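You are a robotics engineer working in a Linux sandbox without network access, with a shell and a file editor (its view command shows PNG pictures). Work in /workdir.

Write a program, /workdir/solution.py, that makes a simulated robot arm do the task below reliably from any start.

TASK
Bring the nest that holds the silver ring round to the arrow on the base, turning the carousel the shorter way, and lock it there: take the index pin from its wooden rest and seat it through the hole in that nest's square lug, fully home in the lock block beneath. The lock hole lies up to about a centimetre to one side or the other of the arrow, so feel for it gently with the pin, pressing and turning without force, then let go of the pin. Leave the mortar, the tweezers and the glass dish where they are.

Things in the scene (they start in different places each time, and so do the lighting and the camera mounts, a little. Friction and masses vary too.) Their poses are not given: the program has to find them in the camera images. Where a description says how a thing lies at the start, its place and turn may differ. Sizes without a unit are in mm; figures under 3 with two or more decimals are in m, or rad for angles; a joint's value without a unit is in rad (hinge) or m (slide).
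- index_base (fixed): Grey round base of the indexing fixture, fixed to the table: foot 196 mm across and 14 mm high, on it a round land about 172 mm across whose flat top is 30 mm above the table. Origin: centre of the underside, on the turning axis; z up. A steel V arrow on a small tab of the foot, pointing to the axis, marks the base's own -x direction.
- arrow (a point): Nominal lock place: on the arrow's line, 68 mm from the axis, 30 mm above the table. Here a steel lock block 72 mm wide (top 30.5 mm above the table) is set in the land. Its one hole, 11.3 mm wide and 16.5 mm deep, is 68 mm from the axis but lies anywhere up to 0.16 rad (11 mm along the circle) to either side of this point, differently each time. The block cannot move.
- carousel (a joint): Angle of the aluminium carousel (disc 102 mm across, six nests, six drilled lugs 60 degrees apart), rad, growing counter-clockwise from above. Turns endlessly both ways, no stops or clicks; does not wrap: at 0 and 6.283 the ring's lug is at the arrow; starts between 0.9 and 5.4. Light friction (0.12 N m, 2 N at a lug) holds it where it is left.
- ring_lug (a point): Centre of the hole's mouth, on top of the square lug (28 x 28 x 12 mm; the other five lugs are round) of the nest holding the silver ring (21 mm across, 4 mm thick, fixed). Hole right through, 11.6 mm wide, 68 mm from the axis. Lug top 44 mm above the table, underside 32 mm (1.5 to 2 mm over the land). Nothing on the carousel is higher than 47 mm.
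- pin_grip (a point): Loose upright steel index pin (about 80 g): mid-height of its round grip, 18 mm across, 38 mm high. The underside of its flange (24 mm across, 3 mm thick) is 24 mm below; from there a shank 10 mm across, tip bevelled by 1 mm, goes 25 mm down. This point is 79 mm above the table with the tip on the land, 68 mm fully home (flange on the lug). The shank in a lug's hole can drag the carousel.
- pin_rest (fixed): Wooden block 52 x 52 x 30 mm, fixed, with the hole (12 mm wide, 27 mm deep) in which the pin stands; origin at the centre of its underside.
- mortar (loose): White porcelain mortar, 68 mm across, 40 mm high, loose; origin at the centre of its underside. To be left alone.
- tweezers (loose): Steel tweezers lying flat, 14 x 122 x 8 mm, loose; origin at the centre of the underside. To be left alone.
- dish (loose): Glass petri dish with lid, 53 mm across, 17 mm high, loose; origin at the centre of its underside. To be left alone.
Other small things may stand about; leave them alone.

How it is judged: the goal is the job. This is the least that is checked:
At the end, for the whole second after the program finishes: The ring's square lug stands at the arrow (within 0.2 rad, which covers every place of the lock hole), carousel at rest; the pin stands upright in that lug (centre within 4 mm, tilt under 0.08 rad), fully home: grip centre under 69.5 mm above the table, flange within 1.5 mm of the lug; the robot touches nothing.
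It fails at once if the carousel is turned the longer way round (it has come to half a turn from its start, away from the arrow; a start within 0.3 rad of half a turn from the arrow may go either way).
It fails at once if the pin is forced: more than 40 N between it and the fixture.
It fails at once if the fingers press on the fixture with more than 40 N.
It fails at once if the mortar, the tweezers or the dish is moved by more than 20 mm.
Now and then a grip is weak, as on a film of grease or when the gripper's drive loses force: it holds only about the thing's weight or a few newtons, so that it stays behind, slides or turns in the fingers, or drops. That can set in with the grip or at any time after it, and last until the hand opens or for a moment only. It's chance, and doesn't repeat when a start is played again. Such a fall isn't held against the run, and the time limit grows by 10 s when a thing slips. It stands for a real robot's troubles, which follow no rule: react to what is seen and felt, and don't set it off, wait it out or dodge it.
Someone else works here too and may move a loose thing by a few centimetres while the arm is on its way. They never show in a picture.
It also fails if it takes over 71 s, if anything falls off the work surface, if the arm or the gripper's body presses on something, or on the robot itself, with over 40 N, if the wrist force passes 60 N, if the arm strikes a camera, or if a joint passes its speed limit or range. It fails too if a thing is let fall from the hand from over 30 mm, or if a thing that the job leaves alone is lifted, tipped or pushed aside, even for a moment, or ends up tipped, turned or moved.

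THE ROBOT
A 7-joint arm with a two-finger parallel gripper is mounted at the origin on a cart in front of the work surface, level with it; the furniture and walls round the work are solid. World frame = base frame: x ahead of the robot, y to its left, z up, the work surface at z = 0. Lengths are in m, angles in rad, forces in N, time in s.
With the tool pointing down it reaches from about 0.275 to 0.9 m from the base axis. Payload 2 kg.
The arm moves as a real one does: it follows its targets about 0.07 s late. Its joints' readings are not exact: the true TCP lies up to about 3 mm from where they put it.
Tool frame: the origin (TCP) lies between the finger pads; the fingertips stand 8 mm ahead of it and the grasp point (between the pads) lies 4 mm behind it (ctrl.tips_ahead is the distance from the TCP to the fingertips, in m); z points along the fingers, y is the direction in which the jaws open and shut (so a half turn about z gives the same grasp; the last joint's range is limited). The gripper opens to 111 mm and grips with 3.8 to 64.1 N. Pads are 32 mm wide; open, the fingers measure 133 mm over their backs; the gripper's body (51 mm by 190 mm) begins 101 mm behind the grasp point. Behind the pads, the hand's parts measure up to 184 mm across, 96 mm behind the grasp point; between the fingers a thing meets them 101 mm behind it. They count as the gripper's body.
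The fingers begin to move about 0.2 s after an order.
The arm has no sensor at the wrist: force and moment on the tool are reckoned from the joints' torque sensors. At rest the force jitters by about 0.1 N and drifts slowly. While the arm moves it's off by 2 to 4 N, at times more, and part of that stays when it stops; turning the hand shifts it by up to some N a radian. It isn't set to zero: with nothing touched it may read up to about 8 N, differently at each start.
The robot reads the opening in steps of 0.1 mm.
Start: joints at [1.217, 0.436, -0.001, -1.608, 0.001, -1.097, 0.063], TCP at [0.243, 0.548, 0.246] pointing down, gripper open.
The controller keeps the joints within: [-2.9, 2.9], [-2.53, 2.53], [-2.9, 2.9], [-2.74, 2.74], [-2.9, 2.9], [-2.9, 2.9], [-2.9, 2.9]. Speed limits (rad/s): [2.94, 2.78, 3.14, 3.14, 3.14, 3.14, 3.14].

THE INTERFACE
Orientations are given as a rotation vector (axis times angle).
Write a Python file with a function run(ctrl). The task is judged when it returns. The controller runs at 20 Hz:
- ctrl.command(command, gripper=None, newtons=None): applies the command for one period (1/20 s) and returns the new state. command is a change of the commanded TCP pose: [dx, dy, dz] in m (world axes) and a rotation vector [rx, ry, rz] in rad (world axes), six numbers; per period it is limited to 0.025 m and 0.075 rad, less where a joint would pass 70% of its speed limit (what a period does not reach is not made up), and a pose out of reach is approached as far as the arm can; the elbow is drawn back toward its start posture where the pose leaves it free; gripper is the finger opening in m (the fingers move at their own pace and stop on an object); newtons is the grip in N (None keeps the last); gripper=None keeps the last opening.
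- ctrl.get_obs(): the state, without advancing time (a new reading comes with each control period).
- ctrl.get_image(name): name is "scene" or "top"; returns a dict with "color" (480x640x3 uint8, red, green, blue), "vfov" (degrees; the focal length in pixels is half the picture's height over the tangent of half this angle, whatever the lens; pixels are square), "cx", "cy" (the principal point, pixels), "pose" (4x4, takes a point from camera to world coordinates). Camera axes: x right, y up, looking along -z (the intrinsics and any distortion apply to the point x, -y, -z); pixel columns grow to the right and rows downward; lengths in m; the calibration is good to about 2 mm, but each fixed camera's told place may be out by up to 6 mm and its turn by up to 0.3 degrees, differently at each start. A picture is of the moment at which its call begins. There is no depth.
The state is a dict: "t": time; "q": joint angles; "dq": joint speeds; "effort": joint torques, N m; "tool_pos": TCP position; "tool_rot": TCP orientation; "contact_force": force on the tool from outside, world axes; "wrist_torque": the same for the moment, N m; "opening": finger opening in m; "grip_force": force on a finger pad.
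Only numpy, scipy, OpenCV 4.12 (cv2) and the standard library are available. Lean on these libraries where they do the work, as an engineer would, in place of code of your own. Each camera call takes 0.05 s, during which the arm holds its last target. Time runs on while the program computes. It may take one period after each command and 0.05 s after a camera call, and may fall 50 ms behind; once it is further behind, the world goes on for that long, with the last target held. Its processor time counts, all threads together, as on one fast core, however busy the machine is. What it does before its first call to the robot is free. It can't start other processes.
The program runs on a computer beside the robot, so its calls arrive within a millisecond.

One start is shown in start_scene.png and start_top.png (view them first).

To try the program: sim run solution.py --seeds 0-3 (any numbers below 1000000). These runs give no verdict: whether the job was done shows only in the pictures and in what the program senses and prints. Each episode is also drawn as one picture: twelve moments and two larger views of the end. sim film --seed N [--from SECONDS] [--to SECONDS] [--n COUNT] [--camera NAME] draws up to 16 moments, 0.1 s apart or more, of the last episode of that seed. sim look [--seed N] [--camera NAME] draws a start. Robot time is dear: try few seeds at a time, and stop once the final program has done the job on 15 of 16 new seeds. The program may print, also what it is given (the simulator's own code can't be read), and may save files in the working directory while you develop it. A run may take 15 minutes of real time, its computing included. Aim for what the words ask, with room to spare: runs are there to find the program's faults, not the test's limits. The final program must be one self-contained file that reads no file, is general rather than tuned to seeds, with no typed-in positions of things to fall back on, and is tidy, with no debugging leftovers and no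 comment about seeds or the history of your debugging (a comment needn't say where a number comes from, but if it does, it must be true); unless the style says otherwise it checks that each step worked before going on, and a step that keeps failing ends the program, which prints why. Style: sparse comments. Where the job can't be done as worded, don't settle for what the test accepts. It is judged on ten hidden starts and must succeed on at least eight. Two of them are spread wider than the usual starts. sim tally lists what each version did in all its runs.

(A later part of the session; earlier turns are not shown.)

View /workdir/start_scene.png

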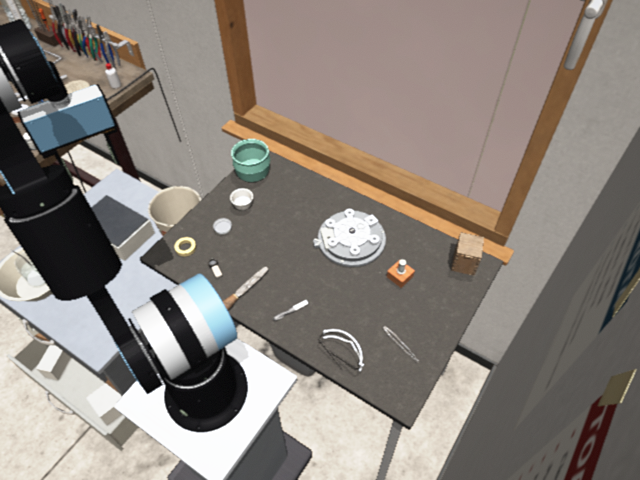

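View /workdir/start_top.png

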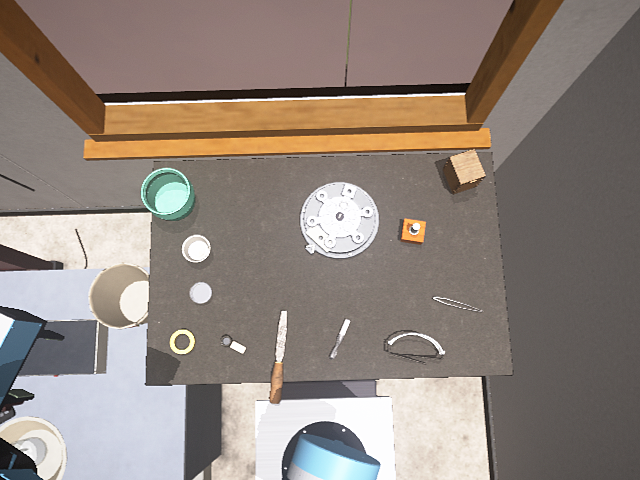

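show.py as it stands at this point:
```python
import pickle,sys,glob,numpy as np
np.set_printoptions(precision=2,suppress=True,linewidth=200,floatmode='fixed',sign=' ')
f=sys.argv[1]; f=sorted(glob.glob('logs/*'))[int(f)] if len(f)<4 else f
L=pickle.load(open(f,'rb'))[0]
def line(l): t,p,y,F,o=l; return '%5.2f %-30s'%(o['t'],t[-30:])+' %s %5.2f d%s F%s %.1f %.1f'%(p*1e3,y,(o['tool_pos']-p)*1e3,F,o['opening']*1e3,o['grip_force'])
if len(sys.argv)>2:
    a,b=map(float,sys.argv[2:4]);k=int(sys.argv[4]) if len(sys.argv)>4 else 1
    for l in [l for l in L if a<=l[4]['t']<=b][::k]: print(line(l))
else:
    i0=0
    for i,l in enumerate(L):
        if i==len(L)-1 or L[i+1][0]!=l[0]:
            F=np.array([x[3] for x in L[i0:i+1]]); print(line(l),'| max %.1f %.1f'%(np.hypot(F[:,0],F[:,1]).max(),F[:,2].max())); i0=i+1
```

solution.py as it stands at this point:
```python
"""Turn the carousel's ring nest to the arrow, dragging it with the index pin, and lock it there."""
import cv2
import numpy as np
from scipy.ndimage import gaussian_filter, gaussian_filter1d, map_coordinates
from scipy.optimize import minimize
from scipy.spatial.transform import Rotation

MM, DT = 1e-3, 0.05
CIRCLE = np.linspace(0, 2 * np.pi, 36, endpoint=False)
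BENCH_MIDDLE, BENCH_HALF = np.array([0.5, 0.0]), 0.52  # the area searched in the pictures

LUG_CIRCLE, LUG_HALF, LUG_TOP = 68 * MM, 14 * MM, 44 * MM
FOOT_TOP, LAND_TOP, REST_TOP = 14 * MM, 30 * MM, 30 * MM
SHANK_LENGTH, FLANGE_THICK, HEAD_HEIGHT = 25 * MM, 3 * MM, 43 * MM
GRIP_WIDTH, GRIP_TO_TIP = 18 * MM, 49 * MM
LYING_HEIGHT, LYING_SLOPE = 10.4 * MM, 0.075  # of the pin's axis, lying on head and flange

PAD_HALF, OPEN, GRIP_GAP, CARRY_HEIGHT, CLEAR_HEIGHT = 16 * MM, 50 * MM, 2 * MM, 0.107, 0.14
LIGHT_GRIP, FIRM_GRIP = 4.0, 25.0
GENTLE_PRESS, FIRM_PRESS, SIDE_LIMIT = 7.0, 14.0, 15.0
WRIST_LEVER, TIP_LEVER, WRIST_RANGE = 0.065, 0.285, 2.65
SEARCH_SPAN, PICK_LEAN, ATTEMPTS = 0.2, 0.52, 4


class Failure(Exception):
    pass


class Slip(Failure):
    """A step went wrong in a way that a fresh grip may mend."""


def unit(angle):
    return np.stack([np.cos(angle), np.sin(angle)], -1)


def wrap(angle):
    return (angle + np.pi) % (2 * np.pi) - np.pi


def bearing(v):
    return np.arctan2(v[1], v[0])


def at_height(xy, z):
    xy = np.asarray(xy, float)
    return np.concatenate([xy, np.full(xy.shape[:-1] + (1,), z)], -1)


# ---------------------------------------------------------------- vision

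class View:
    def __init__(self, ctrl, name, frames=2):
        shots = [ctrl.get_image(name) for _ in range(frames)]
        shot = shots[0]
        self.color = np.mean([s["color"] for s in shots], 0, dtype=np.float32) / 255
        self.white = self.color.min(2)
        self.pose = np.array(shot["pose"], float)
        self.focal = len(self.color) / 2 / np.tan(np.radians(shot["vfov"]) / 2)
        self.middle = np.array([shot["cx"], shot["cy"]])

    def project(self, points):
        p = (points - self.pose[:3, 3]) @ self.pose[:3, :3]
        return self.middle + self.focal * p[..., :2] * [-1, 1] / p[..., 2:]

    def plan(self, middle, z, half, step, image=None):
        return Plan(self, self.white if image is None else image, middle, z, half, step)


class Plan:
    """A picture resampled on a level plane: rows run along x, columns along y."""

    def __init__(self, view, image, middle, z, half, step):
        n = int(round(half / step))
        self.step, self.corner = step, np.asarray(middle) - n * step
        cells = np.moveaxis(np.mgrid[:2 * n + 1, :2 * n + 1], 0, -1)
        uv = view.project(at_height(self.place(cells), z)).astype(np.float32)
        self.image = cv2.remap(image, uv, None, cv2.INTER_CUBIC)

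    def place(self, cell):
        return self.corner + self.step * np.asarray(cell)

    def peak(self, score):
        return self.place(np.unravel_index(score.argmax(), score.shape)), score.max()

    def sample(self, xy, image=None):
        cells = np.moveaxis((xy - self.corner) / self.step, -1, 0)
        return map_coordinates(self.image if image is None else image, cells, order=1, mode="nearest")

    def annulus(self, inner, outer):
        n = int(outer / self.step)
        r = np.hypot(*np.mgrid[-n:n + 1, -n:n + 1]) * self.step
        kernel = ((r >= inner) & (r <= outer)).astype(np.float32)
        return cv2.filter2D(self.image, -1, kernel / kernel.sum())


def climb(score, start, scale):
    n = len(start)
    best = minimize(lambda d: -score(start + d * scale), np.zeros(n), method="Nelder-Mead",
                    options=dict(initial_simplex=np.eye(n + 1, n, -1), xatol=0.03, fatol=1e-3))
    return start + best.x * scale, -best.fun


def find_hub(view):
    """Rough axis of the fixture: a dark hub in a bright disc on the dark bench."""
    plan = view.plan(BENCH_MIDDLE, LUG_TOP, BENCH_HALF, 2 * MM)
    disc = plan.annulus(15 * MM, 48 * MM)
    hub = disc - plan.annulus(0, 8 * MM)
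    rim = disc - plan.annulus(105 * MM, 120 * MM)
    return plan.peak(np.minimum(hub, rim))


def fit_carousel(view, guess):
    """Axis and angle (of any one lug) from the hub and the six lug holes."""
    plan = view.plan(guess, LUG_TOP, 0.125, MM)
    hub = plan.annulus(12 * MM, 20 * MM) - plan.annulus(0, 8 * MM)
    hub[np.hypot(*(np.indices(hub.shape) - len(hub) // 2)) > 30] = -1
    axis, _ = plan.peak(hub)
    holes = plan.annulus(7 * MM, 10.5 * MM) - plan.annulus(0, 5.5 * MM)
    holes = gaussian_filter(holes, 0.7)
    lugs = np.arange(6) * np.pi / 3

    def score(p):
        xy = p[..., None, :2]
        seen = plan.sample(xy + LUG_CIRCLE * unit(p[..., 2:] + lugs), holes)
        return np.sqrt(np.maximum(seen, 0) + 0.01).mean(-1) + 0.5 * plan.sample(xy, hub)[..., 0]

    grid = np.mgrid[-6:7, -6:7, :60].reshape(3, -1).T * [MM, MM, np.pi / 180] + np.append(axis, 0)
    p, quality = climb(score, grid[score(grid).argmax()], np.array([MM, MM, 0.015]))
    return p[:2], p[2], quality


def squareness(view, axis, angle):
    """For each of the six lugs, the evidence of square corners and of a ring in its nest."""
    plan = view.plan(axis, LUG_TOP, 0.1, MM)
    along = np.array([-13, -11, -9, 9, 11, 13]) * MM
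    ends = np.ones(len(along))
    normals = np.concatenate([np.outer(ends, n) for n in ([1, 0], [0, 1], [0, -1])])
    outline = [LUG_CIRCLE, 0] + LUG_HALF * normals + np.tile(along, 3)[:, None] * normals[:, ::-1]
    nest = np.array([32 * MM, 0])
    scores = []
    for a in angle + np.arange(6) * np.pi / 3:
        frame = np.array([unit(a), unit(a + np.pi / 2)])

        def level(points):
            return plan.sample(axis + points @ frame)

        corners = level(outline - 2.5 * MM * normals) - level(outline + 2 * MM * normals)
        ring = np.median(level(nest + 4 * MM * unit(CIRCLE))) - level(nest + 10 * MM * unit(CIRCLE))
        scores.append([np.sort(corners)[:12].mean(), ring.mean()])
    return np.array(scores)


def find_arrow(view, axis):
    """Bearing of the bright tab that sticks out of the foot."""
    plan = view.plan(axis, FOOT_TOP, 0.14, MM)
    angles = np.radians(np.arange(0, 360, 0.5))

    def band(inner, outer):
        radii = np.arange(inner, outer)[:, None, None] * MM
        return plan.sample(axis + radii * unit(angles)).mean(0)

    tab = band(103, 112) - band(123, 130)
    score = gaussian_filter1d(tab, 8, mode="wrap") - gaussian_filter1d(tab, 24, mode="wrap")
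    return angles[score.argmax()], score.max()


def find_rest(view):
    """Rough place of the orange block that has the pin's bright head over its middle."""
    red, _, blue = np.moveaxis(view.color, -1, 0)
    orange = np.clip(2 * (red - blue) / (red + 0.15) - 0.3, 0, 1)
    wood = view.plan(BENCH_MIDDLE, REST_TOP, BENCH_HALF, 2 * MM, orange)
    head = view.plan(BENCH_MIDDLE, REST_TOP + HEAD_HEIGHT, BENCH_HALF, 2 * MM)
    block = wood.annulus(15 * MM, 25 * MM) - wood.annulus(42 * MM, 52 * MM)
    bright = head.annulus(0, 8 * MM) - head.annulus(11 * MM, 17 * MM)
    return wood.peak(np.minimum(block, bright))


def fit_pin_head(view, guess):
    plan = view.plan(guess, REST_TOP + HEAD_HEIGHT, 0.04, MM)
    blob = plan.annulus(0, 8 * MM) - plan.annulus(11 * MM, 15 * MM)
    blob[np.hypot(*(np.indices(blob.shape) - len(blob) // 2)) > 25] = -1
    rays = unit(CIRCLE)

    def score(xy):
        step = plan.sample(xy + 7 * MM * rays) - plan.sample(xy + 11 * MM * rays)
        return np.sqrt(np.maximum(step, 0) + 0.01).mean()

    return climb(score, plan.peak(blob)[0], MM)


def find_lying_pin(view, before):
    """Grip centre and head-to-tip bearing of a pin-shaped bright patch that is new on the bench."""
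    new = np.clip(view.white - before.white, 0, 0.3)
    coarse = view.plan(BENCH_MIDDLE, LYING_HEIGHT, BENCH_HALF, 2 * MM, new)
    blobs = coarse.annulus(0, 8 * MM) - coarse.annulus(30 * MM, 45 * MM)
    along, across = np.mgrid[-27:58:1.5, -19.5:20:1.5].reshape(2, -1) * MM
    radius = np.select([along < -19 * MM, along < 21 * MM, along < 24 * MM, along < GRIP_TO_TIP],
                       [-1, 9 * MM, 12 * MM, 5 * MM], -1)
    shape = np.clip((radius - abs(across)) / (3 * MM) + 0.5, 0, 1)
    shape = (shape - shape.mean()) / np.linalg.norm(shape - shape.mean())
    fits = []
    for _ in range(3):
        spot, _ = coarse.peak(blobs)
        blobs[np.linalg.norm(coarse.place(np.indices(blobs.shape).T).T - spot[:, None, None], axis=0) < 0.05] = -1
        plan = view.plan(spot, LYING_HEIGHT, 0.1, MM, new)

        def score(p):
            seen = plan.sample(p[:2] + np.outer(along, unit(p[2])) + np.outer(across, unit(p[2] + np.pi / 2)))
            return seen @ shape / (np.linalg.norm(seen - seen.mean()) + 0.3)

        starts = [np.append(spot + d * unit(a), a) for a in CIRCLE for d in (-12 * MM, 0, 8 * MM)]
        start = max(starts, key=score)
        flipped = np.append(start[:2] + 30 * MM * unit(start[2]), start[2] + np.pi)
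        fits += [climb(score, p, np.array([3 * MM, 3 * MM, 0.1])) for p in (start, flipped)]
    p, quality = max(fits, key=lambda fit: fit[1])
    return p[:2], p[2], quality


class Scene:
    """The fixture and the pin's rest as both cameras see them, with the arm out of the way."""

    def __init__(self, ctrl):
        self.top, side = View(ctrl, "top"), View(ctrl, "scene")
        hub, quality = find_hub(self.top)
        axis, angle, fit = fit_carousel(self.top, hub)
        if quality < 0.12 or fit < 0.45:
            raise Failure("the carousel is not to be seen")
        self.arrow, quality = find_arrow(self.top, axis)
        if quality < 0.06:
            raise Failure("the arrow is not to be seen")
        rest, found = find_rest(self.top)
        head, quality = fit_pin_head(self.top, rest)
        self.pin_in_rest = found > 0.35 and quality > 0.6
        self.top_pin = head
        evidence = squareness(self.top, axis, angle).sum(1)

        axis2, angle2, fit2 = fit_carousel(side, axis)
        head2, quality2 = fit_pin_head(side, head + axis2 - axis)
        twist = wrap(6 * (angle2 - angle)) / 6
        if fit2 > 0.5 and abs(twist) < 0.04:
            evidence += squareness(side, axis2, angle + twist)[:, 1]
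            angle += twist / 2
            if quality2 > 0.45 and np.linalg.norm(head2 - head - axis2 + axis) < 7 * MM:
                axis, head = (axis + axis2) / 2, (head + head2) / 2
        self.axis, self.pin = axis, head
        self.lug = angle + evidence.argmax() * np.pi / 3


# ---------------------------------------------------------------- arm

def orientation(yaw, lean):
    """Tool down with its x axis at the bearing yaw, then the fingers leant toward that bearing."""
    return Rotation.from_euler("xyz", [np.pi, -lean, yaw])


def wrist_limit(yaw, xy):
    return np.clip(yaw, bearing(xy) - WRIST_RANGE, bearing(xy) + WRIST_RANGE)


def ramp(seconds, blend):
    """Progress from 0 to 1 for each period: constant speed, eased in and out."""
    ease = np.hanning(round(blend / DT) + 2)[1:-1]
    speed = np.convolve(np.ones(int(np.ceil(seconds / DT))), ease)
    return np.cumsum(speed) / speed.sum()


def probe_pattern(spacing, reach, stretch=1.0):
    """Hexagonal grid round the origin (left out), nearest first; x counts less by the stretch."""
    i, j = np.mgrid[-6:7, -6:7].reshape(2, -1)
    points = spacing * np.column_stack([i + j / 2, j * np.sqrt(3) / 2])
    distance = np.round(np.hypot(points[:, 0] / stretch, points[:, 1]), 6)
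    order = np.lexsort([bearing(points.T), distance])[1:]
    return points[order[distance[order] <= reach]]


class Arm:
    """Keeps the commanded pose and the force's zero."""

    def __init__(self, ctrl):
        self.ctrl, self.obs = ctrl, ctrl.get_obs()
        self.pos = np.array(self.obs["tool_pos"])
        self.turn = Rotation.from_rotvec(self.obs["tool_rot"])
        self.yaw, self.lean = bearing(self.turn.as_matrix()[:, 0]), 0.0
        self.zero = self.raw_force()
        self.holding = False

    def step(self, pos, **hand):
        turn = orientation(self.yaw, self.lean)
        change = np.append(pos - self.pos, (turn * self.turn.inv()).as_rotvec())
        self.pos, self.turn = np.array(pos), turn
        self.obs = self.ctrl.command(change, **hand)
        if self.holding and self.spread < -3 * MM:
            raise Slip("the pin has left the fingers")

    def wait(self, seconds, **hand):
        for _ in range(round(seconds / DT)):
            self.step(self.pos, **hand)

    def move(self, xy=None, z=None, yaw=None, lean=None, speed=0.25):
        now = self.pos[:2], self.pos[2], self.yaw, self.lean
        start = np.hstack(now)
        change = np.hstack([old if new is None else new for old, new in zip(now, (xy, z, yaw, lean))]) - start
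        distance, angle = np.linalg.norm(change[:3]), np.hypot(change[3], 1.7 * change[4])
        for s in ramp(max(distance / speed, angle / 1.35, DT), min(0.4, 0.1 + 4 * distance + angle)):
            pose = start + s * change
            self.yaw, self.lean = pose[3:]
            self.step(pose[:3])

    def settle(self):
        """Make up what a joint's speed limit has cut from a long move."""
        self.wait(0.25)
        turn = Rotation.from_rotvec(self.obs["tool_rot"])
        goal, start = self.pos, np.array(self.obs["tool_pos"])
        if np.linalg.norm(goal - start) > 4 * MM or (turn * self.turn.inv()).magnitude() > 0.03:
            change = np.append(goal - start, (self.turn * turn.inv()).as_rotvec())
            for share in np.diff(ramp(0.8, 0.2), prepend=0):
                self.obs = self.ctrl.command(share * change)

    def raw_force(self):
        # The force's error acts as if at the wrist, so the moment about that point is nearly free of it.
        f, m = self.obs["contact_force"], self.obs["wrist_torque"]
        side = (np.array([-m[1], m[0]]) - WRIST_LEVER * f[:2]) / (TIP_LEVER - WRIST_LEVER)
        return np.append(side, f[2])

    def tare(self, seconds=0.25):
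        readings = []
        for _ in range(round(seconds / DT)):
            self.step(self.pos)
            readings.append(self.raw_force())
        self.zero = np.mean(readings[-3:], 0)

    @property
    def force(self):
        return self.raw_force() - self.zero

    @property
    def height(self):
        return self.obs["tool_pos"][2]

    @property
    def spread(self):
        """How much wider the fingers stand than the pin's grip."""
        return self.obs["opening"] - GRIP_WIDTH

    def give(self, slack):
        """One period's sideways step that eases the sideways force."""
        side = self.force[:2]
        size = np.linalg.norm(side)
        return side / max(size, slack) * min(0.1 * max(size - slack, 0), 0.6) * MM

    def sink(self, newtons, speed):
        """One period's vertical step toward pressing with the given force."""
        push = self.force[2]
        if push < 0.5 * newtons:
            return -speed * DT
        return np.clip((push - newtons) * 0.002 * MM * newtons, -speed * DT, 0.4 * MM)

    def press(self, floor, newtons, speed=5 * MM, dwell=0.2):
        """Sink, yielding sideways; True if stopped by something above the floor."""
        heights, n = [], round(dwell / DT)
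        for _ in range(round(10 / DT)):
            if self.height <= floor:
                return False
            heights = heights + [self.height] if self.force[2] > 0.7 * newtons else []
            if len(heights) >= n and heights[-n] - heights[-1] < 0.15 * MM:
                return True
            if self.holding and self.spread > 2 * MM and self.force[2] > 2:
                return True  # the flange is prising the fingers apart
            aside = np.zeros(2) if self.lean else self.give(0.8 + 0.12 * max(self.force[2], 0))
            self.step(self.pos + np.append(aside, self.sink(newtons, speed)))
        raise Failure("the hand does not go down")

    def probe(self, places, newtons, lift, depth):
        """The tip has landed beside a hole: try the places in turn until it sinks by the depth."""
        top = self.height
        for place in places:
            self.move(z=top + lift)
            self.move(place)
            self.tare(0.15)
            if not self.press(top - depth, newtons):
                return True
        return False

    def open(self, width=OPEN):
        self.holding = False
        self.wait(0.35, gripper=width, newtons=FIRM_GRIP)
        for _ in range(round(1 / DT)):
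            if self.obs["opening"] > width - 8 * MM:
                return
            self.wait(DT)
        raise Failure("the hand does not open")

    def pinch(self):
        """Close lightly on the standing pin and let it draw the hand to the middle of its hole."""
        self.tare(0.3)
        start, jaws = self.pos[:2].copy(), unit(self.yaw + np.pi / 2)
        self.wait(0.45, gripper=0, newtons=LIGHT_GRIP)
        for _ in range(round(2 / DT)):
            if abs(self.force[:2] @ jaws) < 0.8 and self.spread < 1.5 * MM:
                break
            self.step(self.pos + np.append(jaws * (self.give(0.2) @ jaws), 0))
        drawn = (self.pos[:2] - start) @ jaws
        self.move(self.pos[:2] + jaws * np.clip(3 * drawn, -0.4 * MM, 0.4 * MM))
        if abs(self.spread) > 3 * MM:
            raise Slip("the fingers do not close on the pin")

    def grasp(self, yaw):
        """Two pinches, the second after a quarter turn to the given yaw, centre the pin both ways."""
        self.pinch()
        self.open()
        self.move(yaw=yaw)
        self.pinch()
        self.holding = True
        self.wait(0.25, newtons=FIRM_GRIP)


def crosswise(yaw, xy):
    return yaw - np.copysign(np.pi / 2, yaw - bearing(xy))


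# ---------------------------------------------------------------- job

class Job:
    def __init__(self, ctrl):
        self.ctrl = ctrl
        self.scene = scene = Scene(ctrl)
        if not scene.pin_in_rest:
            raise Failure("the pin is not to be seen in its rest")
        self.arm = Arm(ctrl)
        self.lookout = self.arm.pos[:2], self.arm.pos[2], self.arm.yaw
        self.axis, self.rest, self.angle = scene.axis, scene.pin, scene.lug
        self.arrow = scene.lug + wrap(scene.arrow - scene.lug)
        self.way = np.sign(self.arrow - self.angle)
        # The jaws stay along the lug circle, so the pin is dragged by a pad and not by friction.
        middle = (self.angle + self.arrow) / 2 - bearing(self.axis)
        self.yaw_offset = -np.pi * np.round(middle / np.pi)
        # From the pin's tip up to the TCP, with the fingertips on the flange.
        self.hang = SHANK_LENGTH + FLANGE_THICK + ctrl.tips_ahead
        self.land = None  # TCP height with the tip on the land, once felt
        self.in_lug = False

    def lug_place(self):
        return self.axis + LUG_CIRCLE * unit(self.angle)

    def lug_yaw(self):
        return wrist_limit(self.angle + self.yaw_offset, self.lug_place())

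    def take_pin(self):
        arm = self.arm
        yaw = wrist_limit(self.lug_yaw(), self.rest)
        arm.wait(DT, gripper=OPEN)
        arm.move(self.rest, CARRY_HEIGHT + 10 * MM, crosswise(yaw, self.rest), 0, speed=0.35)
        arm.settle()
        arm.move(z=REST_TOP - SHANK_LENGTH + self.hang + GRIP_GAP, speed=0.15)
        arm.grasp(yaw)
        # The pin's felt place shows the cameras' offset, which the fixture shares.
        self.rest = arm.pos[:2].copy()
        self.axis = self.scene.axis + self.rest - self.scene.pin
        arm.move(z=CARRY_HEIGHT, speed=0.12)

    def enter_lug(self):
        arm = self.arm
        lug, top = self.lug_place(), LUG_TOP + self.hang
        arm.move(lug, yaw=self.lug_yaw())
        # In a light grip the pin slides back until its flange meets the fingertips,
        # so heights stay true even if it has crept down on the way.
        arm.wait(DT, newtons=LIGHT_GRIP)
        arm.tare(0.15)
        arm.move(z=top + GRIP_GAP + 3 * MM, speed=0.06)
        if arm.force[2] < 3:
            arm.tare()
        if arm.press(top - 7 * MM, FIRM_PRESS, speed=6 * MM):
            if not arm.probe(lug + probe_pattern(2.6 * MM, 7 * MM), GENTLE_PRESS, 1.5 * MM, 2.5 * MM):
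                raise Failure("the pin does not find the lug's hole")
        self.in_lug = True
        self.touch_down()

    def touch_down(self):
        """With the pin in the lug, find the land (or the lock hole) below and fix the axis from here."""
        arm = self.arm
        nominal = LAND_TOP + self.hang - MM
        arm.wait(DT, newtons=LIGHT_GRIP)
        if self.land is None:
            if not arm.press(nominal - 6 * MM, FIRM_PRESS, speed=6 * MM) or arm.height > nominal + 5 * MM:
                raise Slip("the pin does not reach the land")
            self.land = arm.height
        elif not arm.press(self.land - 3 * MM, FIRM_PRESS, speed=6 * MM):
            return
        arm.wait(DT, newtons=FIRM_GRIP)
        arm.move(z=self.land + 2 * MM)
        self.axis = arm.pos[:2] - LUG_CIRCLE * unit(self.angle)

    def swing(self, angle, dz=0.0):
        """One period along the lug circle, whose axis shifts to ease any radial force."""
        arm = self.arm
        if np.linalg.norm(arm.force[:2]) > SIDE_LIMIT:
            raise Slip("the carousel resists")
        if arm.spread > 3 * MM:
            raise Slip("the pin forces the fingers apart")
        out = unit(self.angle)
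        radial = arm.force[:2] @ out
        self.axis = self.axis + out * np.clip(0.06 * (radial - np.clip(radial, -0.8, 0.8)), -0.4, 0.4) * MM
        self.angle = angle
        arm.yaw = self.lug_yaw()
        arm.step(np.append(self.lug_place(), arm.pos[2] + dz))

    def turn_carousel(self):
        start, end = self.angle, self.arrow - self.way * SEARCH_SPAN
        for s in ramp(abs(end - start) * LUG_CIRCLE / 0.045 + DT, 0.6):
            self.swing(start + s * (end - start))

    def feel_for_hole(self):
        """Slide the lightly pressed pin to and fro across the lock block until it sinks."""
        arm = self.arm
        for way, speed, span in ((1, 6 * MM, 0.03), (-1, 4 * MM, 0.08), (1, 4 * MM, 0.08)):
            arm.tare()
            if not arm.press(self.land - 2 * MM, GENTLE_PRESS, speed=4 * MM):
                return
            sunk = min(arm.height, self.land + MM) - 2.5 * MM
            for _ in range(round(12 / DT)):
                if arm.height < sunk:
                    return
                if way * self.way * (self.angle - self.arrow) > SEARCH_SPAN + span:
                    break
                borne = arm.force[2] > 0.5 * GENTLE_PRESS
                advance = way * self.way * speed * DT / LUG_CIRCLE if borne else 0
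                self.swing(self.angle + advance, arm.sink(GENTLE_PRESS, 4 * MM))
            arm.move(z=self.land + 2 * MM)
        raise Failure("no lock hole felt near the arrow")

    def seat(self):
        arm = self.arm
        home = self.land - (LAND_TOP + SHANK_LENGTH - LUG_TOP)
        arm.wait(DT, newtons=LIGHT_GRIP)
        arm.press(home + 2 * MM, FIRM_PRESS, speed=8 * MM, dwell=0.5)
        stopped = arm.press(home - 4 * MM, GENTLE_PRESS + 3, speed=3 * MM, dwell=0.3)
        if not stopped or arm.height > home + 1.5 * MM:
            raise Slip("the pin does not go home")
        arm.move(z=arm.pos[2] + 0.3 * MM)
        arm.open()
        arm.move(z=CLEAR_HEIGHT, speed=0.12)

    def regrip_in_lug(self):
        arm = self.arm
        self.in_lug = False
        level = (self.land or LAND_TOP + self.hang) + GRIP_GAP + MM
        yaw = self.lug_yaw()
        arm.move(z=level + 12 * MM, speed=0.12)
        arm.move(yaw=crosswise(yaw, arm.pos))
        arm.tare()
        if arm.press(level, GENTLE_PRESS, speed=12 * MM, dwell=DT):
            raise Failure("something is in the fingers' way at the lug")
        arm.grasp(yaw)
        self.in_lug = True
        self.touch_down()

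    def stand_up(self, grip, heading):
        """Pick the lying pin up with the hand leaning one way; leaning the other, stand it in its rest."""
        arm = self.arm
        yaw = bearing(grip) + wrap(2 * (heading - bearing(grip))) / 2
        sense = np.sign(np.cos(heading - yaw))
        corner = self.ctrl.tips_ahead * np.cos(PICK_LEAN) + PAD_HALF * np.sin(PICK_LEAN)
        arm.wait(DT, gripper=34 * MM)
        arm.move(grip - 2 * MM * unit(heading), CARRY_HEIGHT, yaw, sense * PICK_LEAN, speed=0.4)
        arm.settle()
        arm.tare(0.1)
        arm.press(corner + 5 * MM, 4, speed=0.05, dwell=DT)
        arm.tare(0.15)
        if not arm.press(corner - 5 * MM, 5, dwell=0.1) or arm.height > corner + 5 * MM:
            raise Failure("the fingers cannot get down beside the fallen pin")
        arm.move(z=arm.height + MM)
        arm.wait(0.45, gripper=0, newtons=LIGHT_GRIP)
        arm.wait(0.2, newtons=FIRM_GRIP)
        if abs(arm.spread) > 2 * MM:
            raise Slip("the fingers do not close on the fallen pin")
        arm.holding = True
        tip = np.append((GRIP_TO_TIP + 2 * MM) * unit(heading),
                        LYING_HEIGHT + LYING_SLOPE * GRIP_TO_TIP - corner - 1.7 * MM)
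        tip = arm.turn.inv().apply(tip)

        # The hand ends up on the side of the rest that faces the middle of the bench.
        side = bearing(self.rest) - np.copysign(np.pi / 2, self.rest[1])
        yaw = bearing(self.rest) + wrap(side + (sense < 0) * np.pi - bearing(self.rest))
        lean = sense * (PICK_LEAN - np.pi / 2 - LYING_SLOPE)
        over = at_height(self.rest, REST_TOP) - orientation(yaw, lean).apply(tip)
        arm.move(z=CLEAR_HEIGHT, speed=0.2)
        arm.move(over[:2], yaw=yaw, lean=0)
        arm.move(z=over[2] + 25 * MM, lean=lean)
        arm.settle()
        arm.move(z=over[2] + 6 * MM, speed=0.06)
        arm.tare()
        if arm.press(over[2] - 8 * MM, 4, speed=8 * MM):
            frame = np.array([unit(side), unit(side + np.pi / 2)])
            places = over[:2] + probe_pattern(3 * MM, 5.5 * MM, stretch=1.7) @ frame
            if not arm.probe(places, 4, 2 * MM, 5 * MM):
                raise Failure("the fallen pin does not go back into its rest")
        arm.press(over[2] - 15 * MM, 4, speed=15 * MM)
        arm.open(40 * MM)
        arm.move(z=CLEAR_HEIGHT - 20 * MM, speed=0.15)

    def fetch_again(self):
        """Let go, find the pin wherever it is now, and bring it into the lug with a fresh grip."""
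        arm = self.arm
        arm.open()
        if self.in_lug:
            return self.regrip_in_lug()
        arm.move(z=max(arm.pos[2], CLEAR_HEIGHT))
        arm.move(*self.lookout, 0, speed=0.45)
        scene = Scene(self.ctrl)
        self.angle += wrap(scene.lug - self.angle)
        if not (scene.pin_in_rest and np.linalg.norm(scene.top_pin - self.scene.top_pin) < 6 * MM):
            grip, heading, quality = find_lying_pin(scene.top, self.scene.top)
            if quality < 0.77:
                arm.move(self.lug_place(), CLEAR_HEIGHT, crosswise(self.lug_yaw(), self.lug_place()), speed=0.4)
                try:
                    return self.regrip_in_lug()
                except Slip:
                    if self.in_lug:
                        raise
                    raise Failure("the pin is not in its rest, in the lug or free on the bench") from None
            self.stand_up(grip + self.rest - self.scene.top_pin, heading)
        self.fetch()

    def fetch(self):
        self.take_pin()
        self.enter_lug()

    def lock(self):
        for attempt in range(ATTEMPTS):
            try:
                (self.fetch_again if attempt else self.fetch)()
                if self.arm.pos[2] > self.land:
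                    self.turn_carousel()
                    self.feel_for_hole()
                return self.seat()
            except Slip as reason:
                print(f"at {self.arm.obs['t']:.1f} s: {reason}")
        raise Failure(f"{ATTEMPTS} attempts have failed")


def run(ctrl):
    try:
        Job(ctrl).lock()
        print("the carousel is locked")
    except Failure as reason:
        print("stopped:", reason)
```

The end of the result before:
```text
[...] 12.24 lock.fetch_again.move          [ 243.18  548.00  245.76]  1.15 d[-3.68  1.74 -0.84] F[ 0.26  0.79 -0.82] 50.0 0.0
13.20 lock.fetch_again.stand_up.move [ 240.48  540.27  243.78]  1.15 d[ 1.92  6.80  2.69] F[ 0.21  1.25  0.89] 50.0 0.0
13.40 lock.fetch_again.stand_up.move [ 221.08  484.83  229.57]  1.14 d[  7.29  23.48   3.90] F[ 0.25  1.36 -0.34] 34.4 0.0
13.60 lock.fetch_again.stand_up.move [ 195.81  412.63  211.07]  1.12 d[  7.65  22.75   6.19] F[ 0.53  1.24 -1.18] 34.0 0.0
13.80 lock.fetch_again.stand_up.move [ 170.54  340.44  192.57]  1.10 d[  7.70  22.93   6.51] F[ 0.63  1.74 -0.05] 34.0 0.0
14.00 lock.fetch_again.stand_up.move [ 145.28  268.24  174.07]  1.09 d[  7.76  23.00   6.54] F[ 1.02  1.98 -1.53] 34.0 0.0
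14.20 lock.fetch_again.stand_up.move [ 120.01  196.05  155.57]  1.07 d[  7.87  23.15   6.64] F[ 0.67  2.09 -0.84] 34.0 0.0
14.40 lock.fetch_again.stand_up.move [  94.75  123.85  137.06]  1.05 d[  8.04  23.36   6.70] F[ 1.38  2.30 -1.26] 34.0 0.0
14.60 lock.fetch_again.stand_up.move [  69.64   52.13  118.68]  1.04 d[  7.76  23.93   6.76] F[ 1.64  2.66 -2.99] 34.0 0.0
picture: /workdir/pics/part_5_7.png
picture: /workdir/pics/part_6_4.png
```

```bash
cd /workdir; python3 show.py logs/1799225440374042675.pkl 7.9 9 | cut -c1-130;  python3 -c "
import pickle,cv2,numpy as np
L,I=pickle.load(open('logs/1799225312031276708.pkl','rb'))
cv2.imwrite('z.png',np.hstack([I[0][1],I[2][1]])[...,::-1])
L,I=pickle.load(open('logs/1799225377026442369.pkl','rb'))
np.set_printoptions(precision=2,suppress=True)
from scipy.spatial.transform import Rotation as R
for l in L[::6]:
  o=l[4]
  if 18<o['t']<27: print('%.1f'%o['t'],o['q'],abs(o['dq']).max().round(2),R.from_rotvec(o['tool_rot']).as_euler('xyz').round(3),l[2])
"; sim film --seed 6 --from 32 --to 44 --n 4
```

View /workdir/z.png

View /workdir/pics/part_6_4.png

View /workdir/pics/part_7_6.png

```text
 7.93 etch.take_pin.grasp.pinch.wait [ 528.40 -277.26   43.00] -0.12 d[ 0.30  0.48  0.71] F[-0.10  0.04  0.20] 32.1 0.0
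 7.98 etch.take_pin.grasp.pinch.wait [ 528.40 -277.26   43.00] -0.12 d[ 0.30  0.42  0.72] F[-0.29 -1.67  0.11] 18.5 1.6
 8.03 etch.take_pin.grasp.pinch.wait [ 528.40 -277.26   43.00] -0.12 d[ 0.31  0.40  0.74] F[-0.00  0.20 -0.11] 17.8 4.0
 8.08 etch.take_pin.grasp.pinch.wait [ 528.40 -277.26   43.00] -0.12 d[ 0.31  0.41  0.73] F[-0.08  0.11  0.15] 17.8 4.0
 8.13 etch.take_pin.grasp.pinch.move [ 528.40 -277.26   43.00] -0.12 d[ 0.31  0.41  0.73] F[-0.13  0.14  0.33] 17.8 4.0
 8.18 etch.take_pin.grasp.pinch.move [ 528.40 -277.26   43.00] -0.12 d[ 0.32  0.41  0.73] F[-0.17  0.15  0.49] 17.8 4.0
 8.23 lock.fetch.take_pin.grasp.wait [ 528.40 -277.26   43.00] -0.12 d[ 0.32  0.41  0.73] F[-0.19  0.18  0.56] 17.8 6.0
 8.28 lock.fetch.take_pin.grasp.wait [ 528.40 -277.26   43.00] -0.12 d[ 0.33  0.41  0.72] F[-0.16  0.18  0.71] 17.8 6.4
 8.33 lock.fetch.take_pin.grasp.wait [ 528.40 -277.26   43.00] -0.12 d[ 0.33  0.42  0.72] F[-0.19  0.25  0.62] 17.8 6.5
 8.38 lock.fetch.take_pin.grasp.wait [ 528.40 -277.26   43.00] -0.12 d[ 0.33  0.42  0.72] F[-0.09  0.21  0.57] 17.8 6.5
 8.43 lock.fetch.take_pin.grasp.wait [ 528.40 -277.26   43.00] -0.12 d[ 0.33  0.42  0.72] F[-0.09  0.20  0.46] 17.8 6.5
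 8.48 lock.fetch.take_pin.move       [ 528.40 -277.26   43.21] -0.12 d[ 0.33  0.42  0.51] F[-0.04  0.12  0.20] 17.8 6.5
 8.53 lock.fetch.take_pin.move       [ 528.40 -277.26   44.15] -0.12 d[ 0.29  0.45 -0.35] F[ 0.01 -0.05 -0.64] 17.8 6.5
 8.58 lock.fetch.take_pin.move       [ 528.40 -277.26   46.34] -0.12 d[ 0.04  0.54 -2.23] F[ 0.00 -0.13 -0.56] 17.8 6.5
 8.63 lock.fetch.take_pin.move       [ 528.40 -277.26   49.97] -0.12 d[-0.49  0.81 -4.99] F[ 0.31  0.29 -1.62] 17.8 6.5
 8.68 lock.fetch.take_pin.move       [ 528.40 -277.26   54.85] -0.12 d[-1.04  1.10 -7.54] F[ 0.35  0.58 -2.03] 17.8 6.5
 8.73 lock.fetch.take_pin.move       [ 528.40 -277.26   60.45] -0.12 d[-1.28  1.22 -8.94] F[ 0.14  0.37 -1.72] 17.8 6.5
 8.78 lock.fetch.take_pin.move       [ 528.40 -277.26   66.27] -0.12 d[-1.05  1.16 -8.88] F[ 0.20  0.85 -1.72] 17.8 6.5
 8.83 lock.fetch.take_pin.move       [ 528.40 -277.26   72.09] -0.12 d[-0.47  0.89 -7.82] F[ 0.25  0.87 -1.49] 17.7 6.5
 8.88 lock.fetch.take_pin.move       [ 528.40 -277.26   77.91] -0.12 d[ 0.19  0.52 -6.51] F[ 0.33  0.43 -1.22] 17.6 6.4
 8.93 lock.fetch.take_pin.move       [ 528.40 -277.26   83.73] -0.12 d[ 0.65  0.25 -5.49] F[ 0.48  1.03  0.52] 14.8 1.7
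 8.98 lock.fetch_again.open.wait     [ 528.40 -277.26   83.73] -0.12 d[ 1.09 -0.07  0.71] F[ 0.71  1.26  0.33] 5.1 0.0
18.1 [-0.05  0.75  0.26 -1.81  0.54 -0.73 -2.09] 0.01 [-3.14 -0.52  1.8 ] 1.8108271863558454
18.4 [-0.05  0.75  0.26 -1.81  0.54 -0.73 -2.09] 0.01 [-3.14 -0.53  1.8 ] 1.8108271863558454
18.7 [-0.05  0.75  0.26 -1.81  0.54 -0.72 -2.09] 0.0 [-3.14 -0.52  1.8 ] 1.8108271863558454
19.0 [-0.05  0.75  0.26 -1.81  0.54 -0.72 -2.09] 0.0 [-3.14 -0.53  1.8 ] 1.8108271863558454
19.3 [-0.05  0.74  0.26 -1.82  0.53 -0.73 -2.08] 0.18 [-3.13 -0.52  1.8 ] 1.8108271863558454
19.6 [-0.04  0.65  0.25 -1.81  0.52 -0.82 -2.03] 0.32 [-3.14 -0.52  1.8 ] 1.8108271863558454
19.9 [-0.04  0.57  0.24 -1.78  0.51 -0.91 -1.98] 0.22 [-3.14 -0.52  1.8 ] 1.8108271863558454
20.2 [-0.03  0.55  0.23 -1.78  0.51 -0.93 -1.96] 0.17 [-3.14 -0.52  1.79] 1.7835226715569665
20.5 [ 0.07  0.5   0.16 -1.87  0.57 -0.76 -1.74] 1.21 [-3.13 -0.47  1.52] 1.4601853840318735
20.8 [ 0.31  0.44  0.01 -1.95  0.57 -0.56 -1.29] 1.85 [-3.13 -0.4   1.14] 1.077667054223904
21.1 [ 0.65  0.47 -0.23 -1.93  0.46 -0.48 -0.69] 2.03 [-3.13 -0.32  0.76] 0.6951487244159347
21.4 [ 0.93  0.58 -0.46 -1.84  0.4  -0.55 -0.14] 1.69 [-3.14 -0.25  0.39] 0.31263039460796516
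21.7 [ 1.06  0.68 -0.58 -1.72  0.39 -0.71  0.32] 1.42 [ 3.14 -0.18  0.01] -0.06988793520000436
22.0 [ 1.07  0.75 -0.61 -1.61  0.42 -0.86  0.72] 1.27 [ 3.14 -0.11 -0.38] -0.4524062650079739
22.3 [ 1.05  0.78 -0.61 -1.53  0.47 -0.97  1.08] 1.12 [ 3.14 -0.04 -0.76] -0.8257564596928424
22.6 [ 1.03  0.77 -0.57 -1.52  0.47 -0.99  1.26] 0.21 [ 3.14 -0.   -0.94] -0.9305541772679355
22.9 [ 0.92  0.73 -0.46 -1.53  0.47 -0.99  1.23] 0.73 [-3.14  0.09 -0.93] -0.9305541772679355
23.2 [ 0.68  0.7  -0.28 -1.54  0.57 -1.06  1.07] 0.78 [-3.14  0.32 -0.94] -0.9305541772679355
23.5 [ 0.46  0.73 -0.12 -1.53  0.68 -1.15  0.94] 0.67 [ 3.14  0.55 -0.94] -0.9305541772679355
23.8 [ 0.28  0.81  0.02 -1.5   0.75 -1.26  0.83] 0.56 [ 3.14  0.78 -0.94] -0.9305541772679355
24.1 [ 0.13  0.91  0.15 -1.46  0.81 -1.37  0.76] 0.43 [ 3.13  1.01 -0.95] -0.9305541772679355
24.4 [ 0.06  0.98  0.22 -1.44  0.81 -1.41  0.74] 0.11 [ 3.12  1.12 -0.96] -0.9305541772679355
24.7 [ 0.04  0.97  0.25 -1.45  0.79 -1.4   0.76] 0.1 [ 3.13  1.12 -0.94] -0.9305541772679355
25.0 [ 0.02  0.99  0.28 -1.45  0.77 -1.37  0.76] 0.1 [ 3.12  1.12 -0.95] -0.9305541772679355
25.3 [ 0.01  1.    0.31 -1.46  0.76 -1.36  0.76] 0.08 [ 3.12  1.12 -0.95] -0.9305541772679355
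25.6 [-0.01  1.    0.33 -1.46  0.74 -1.35  0.77] 0.07 [ 3.13  1.12 -0.95] -0.9305541772679355
25.9 [-0.02  1.    0.35 -1.46  0.73 -1.34  0.78] 0.06 [ 3.13  1.12 -0.95] -0.9305541772679355
26.2 [-0.03  1.    0.37 -1.47  0.72 -1.33  0.79] 0.05 [ 3.13  1.13 -0.95] -0.9305541772679355
26.5 [-0.04  1.    0.38 -1.47  0.7  -1.33  0.79] 0.05 [ 3.13  1.13 -0.95] -0.9305541772679355
26.8 [-0.05  1.    0.4  -1.47  0.7  -1.33  0.8 ] 0.04 [ 3.12  1.13 -0.95] -0.9305541772679355
picture: /workdir/pics/part_7_6.png
```

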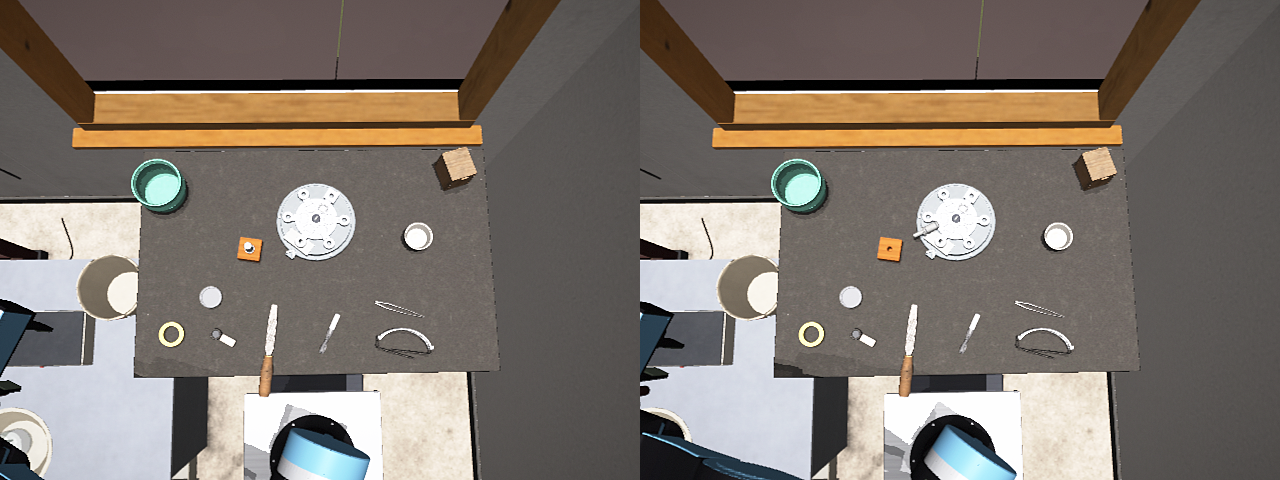

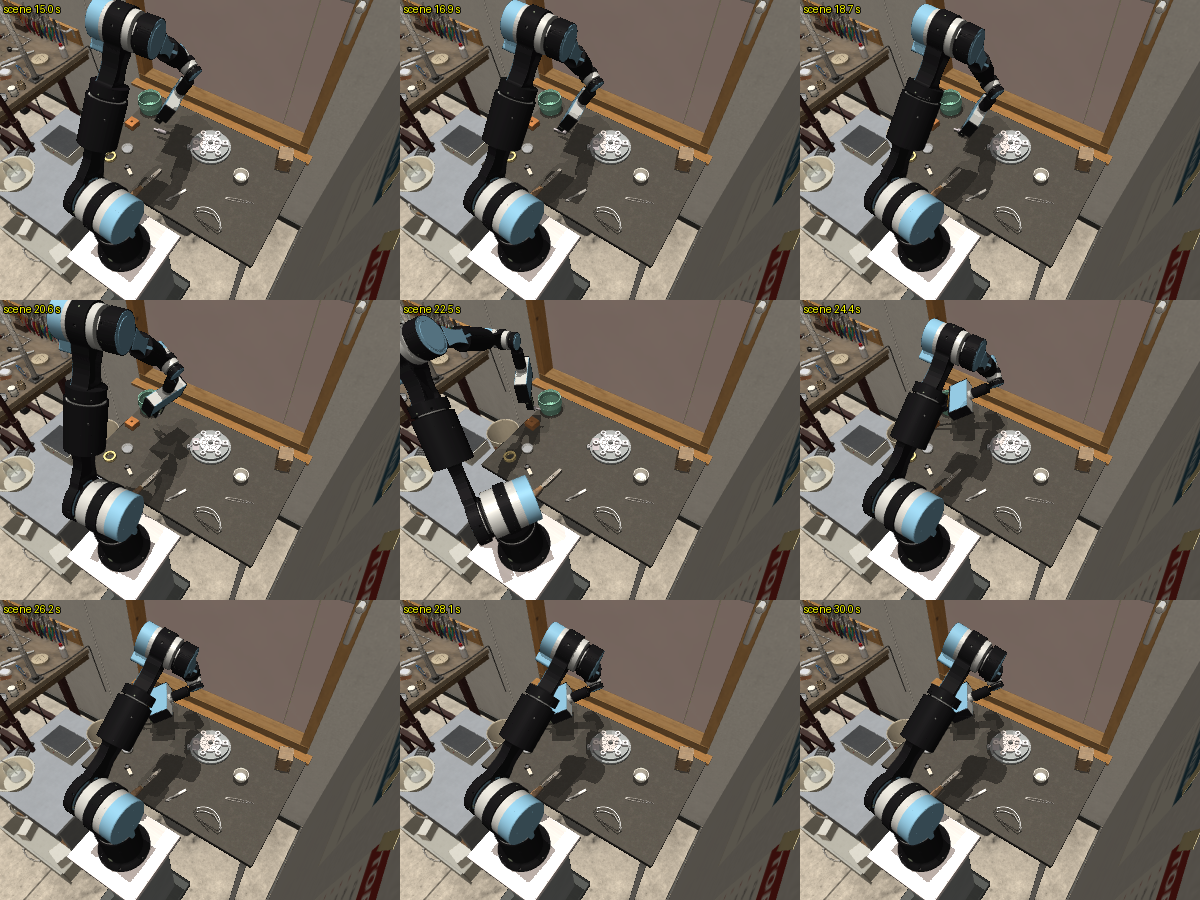

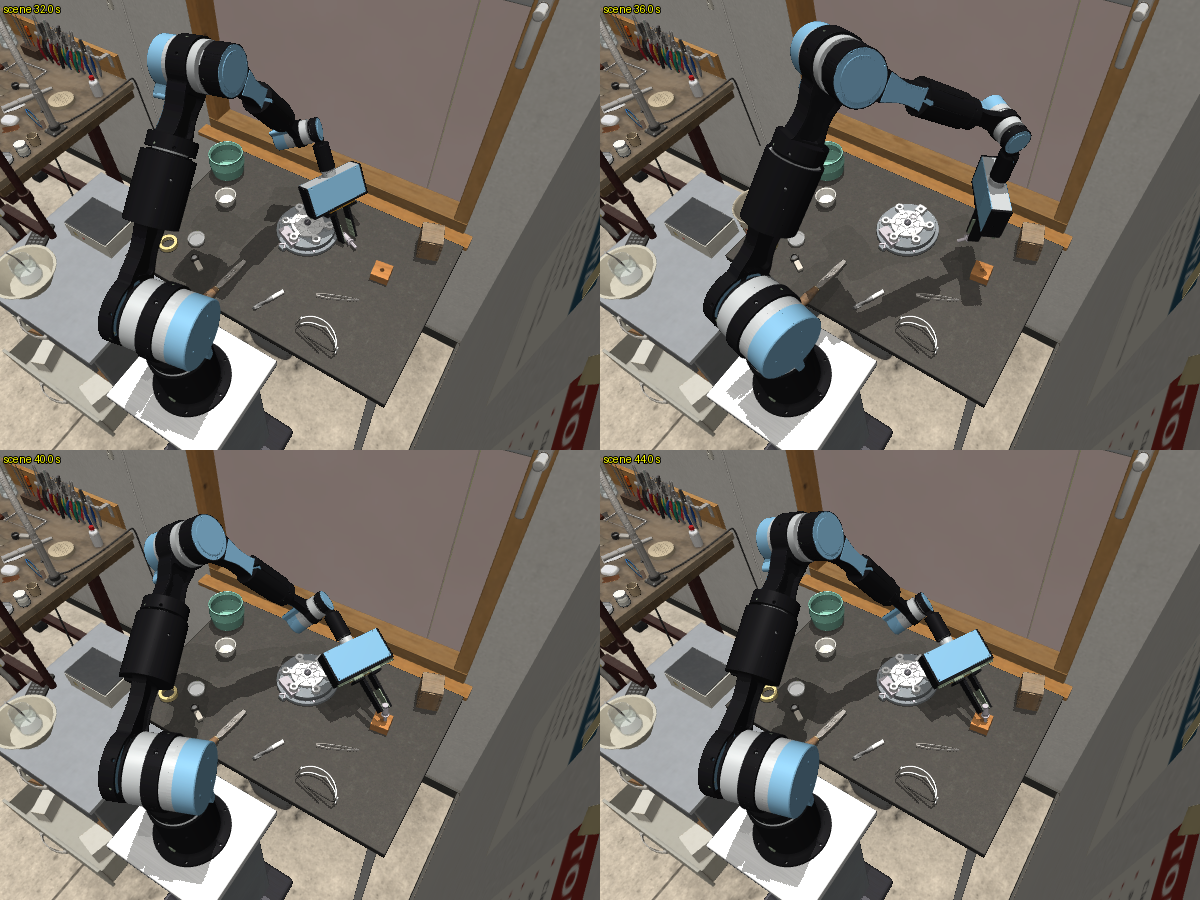

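```bash
cd /workdir; cat > rep.py <<'E'
s=open('solution.py').read()
def rep(a,b):
    global s
    assert s.count(a)==1,(s.count(a),a)
    s=s.replace(a,b)
def between(a,b,new):
    global s
    i=s.index(a); j=s.index(b,i); s=s[:i]+new+s[j:]
def save(): open('solution.py','w').write(s)
E
python3 - <<'E'
from rep import *
rep('''    fits = []
''','''    places = coarse.place(np.moveaxis(np.indices(blobs.shape), 0, -1))
    blobs[(places[..., 0] < NEAREST_X) | (np.linalg.norm(places, axis=-1) < NEAREST_REACH)] = -1
    fits = []
''')
rep("blobs[np.linalg.norm(coarse.place(np.indices(blobs.shape).T).T - spot[:, None, None], axis=0) < 0.05] = -1","blobs[np.linalg.norm(places - spot, axis=-1) < 50 * MM] = -1")
rep("# the area searched in the pictures\n","# the area searched in the pictures\nNEAREST_X, NEAREST_REACH = 0.25, 0.33  # keeps the robot itself out of the search for a fallen pin\n")
between("    def settle","    def raw_force",'''    def settle(self):
        """Make up what a joint's speed limit has cut from a long move."""
        self.wait(0.5)
        turn = Rotation.from_rotvec(self.obs["tool_rot"])
        change = np.append(self.pos - self.obs["tool_pos"], (self.turn * turn.inv()).as_rotvec())
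        if np.linalg.norm(change[:3]) > 5 * MM or np.linalg.norm(change[3:]) > 0.04:
            for share in np.diff(ramp(0.8, 0.2), prepend=0):
                self.obs = self.ctrl.command(share * change)

''')
rep("        arm.settle()\n        arm.move(z=REST_TOP -","        arm.move(z=REST_TOP -")
rep("    def give(self",'''    @property
    def weak(self):
        return self.obs["grip_force"] < 0.5 * FIRM_GRIP

    def give(self''')
rep('''        self.wait(0.25, newtons=FIRM_GRIP)
''','''        self.wait(0.25, newtons=FIRM_GRIP)
        if self.weak:
            raise Slip("the grip is weak")
''')
rep('''        if arm.spread > 3 * MM:
            raise Slip("the pin forces the fingers apart")''','''        if arm.weak or arm.spread > 3 * MM:
            raise Slip("the grip has given way")''')
rep("self.in_lug = False\n\n    def lug_place","self.pin_at = None  # \"rest\" or \"lug\" while the pin is known to be in that hole\n\n    def lug_place")
rep('''        arm.grasp(yaw)
        # The pin's felt''','''        self.pin_at = None
        arm.grasp(yaw)
        # The pin's felt''')
between("    def take_pin","    def enter_lug",'''    def grasp(self, yaw, where):
        self.pin_at = None
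        self.arm.centre_on_pin(yaw)
        self.pin_at = where
        self.arm.tighten()

    def take_pin(self):
        arm = self.arm
        yaw = wrist_limit(self.lug_yaw(), self.rest)
        arm.wait(DT, gripper=OPEN)
        arm.move(self.rest, CARRY_HEIGHT + 10 * MM, crosswise(yaw, self.rest), 0, speed=0.35)
        arm.move(z=REST_TOP - SHANK_LENGTH + self.hang + GRIP_GAP, speed=0.15)
        self.grasp(yaw, "rest")
        # The pin's felt place shows the cameras' offset, which the fixture shares.
        self.rest = arm.pos[:2].copy()
        self.axis = self.scene.axis + self.rest - self.scene.pin
        arm.move(z=CARRY_HEIGHT, speed=0.12)
        self.pin_at = None

''')
between("    def grasp(self, yaw):","def crosswise",'''    def centre_on_pin(self, yaw):
        """Two pinches, the second after a quarter turn to the given yaw, centre the pin both ways."""
        self.pinch()
        self.open()
        self.move(yaw=yaw)
        self.pinch()

    def tighten(self):
        self.holding = True
        self.wait(0.25, newtons=FIRM_GRIP)
        if self.weak:
            raise Slip("the grip is weak")


''')
rep('''        self.in_lug = True
        self.touch_down()

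    def touch_down''','''        self.pin_at = "lug"
        self.touch_down()

    def touch_down''')
rep("        self.in_lug = False\n        level","        level")
rep('''        arm.grasp(yaw)
        self.in_lug = True
''','''        self.grasp(yaw, "lug")
''')
rep('''        if self.in_lug:
            return self.regrip_in_lug()
''','''        if self.pin_at == "lug":
            return self.regrip_in_lug()
        if self.pin_at == "rest":
            return self.fetch()
''')
rep("if self.in_lug:\n","if self.pin_at:\n")
rep('''        top = self.height
        for place in places:
            self.move(z=top + lift)''','''        top, hover = self.height, self.pos[2] + lift
        for place in places:
            self.move(z=hover)''')
rep("GENTLE_PRESS, 1.5 * MM, 2.5 * MM)","GENTLE_PRESS, 3.3 * MM, 2.5 * MM)")
rep("places, 4, 2 * MM, 5 * MM","places, 4, 3 * MM, 5 * MM")
rep('''        arm.move(z=arm.height + MM)
        arm.wait(0.45, gripper=0, newtons=LIGHT_GRIP)
        arm.wait(0.2, newtons=FIRM_GRIP)
''','''        table = arm.height - corner
        arm.move(z=arm.pos[2] + 2 * MM)
        arm.wait(0.45, gripper=0, newtons=LIGHT_GRIP)
''')
rep('''        arm.holding = True
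        tip''','''        arm.tighten()
        tip''')
rep("LYING_HEIGHT + LYING_SLOPE * GRIP_TO_TIP - corner - 1.7 * MM)","table + LYING_HEIGHT + LYING_SLOPE * GRIP_TO_TIP - arm.height)")
rep("        arm.move(over[:2], yaw=yaw, lean=0)\n","        arm.move(lean=0)\n        arm.move(over[:2], yaw=yaw)\n")
save()
E
. ./mk.sh; mk "'enter_lug.move',4,9,.021"; cat >> dev.py <<'E'
_pr=Arm.press
def _p(self,*a,**k):
    r=_pr(self,*a,**k)
    if abs(self.lean)>1 and not ST.get('seen'):
        ST['seen']=1; View(self.ctrl.c,'top');View(self.ctrl.c,'scene'); print('landed',r,self.obs['tool_pos'],a)
    return r
Arm.press=_p
_fl=find_lying_pin
def find_lying_pin(*a):
    r=_fl(*a);print(r);return r
E
sim run dev.py --seeds 4,6,9,11 | grep -v drawn
```

```text
seed 4: ran (79.53 s, 0.97 s of it while the program computed)
  peaks (forces smoothed over 0.04 s; joint_speed as a share of its limit): {'wrist_N': 21.94, 'joint_speed': 0.71}
  printed:
    inject 8.8
    at 9.4 s: the pin has left the fingers
    (array([0.52996665, 0.23914953]), np.float64(1.8072330289003784), np.float64(0.9024790293324778))
    landed True [0.50515426 0.36683009 0.07995004] (np.float64(0.0727473945229061), 4)
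    at 61.2 s: the carousel resists
    at 73.0 s: the carousel resists
    at 78.2 s: the fingers do not close on the pin
    stopped: 4 attempts have failed
    logs/1799225758239918701.pkl
seed 6: ran (63.85 s, 0.85 s of it while the program computed)
  peaks (forces smoothed over 0.04 s; joint_speed as a share of its limit): {'wrist_N': 11.51, 'joint_speed': 0.38}
  printed:
    inject 9.1667
    at 9.8 s: the pin has left the fingers
    (array([ 0.57552503, -0.15515498]), np.float64(4.361056602968091), np.float64(0.9068371164289596))
    landed True [ 0.53126279 -0.2718612   0.07818542] (np.float64(0.07268863480999502), 4)
    the carousel is locked
    logs/1799225726518934632.pkl
seed 9: ran (62.23 s, 0.63 s of it while the program computed)
  peaks (forces smoothed over 0.04 s; joint_speed as a share of its limit): {'wrist_N': 14.44, 'joint_speed': 0.39}
  printed:
    inject 9.3583
    at 10.0 s: the pin has left the fingers
    (array([ 0.45893244, -0.12221824]), np.float64(5.657046760700308), np.float64(0.9104732602123743))
    landed True [ 0.53973997 -0.16515352  0.07813763] (np.float64(0.07265484176365408), 4)
    the carousel is locked
    logs/1799225735510848167.pkl
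seed 11: stopped at 44.36 s: the force at the wrist passed 60 N (44.36 s, 0.64 s of it while the program computed)
  peaks (forces smoothed over 0.04 s; joint_speed as a share of its limit): {'wrist_N': 72.15, 'joint_speed': 0.81}
  printed:
    inject 11.3917
    at 12.0 s: the pin has left the fingers
    (array([ 0.49561915, -0.22574404]), np.float64(4.203060707706269), np.float64(0.9168179935080245))
    landed True [ 0.4376218  -0.33849586  0.07742399] (np.float64(0.07269275583542817), 4)
    logs/1799225699967085004.pkl
4 run
```

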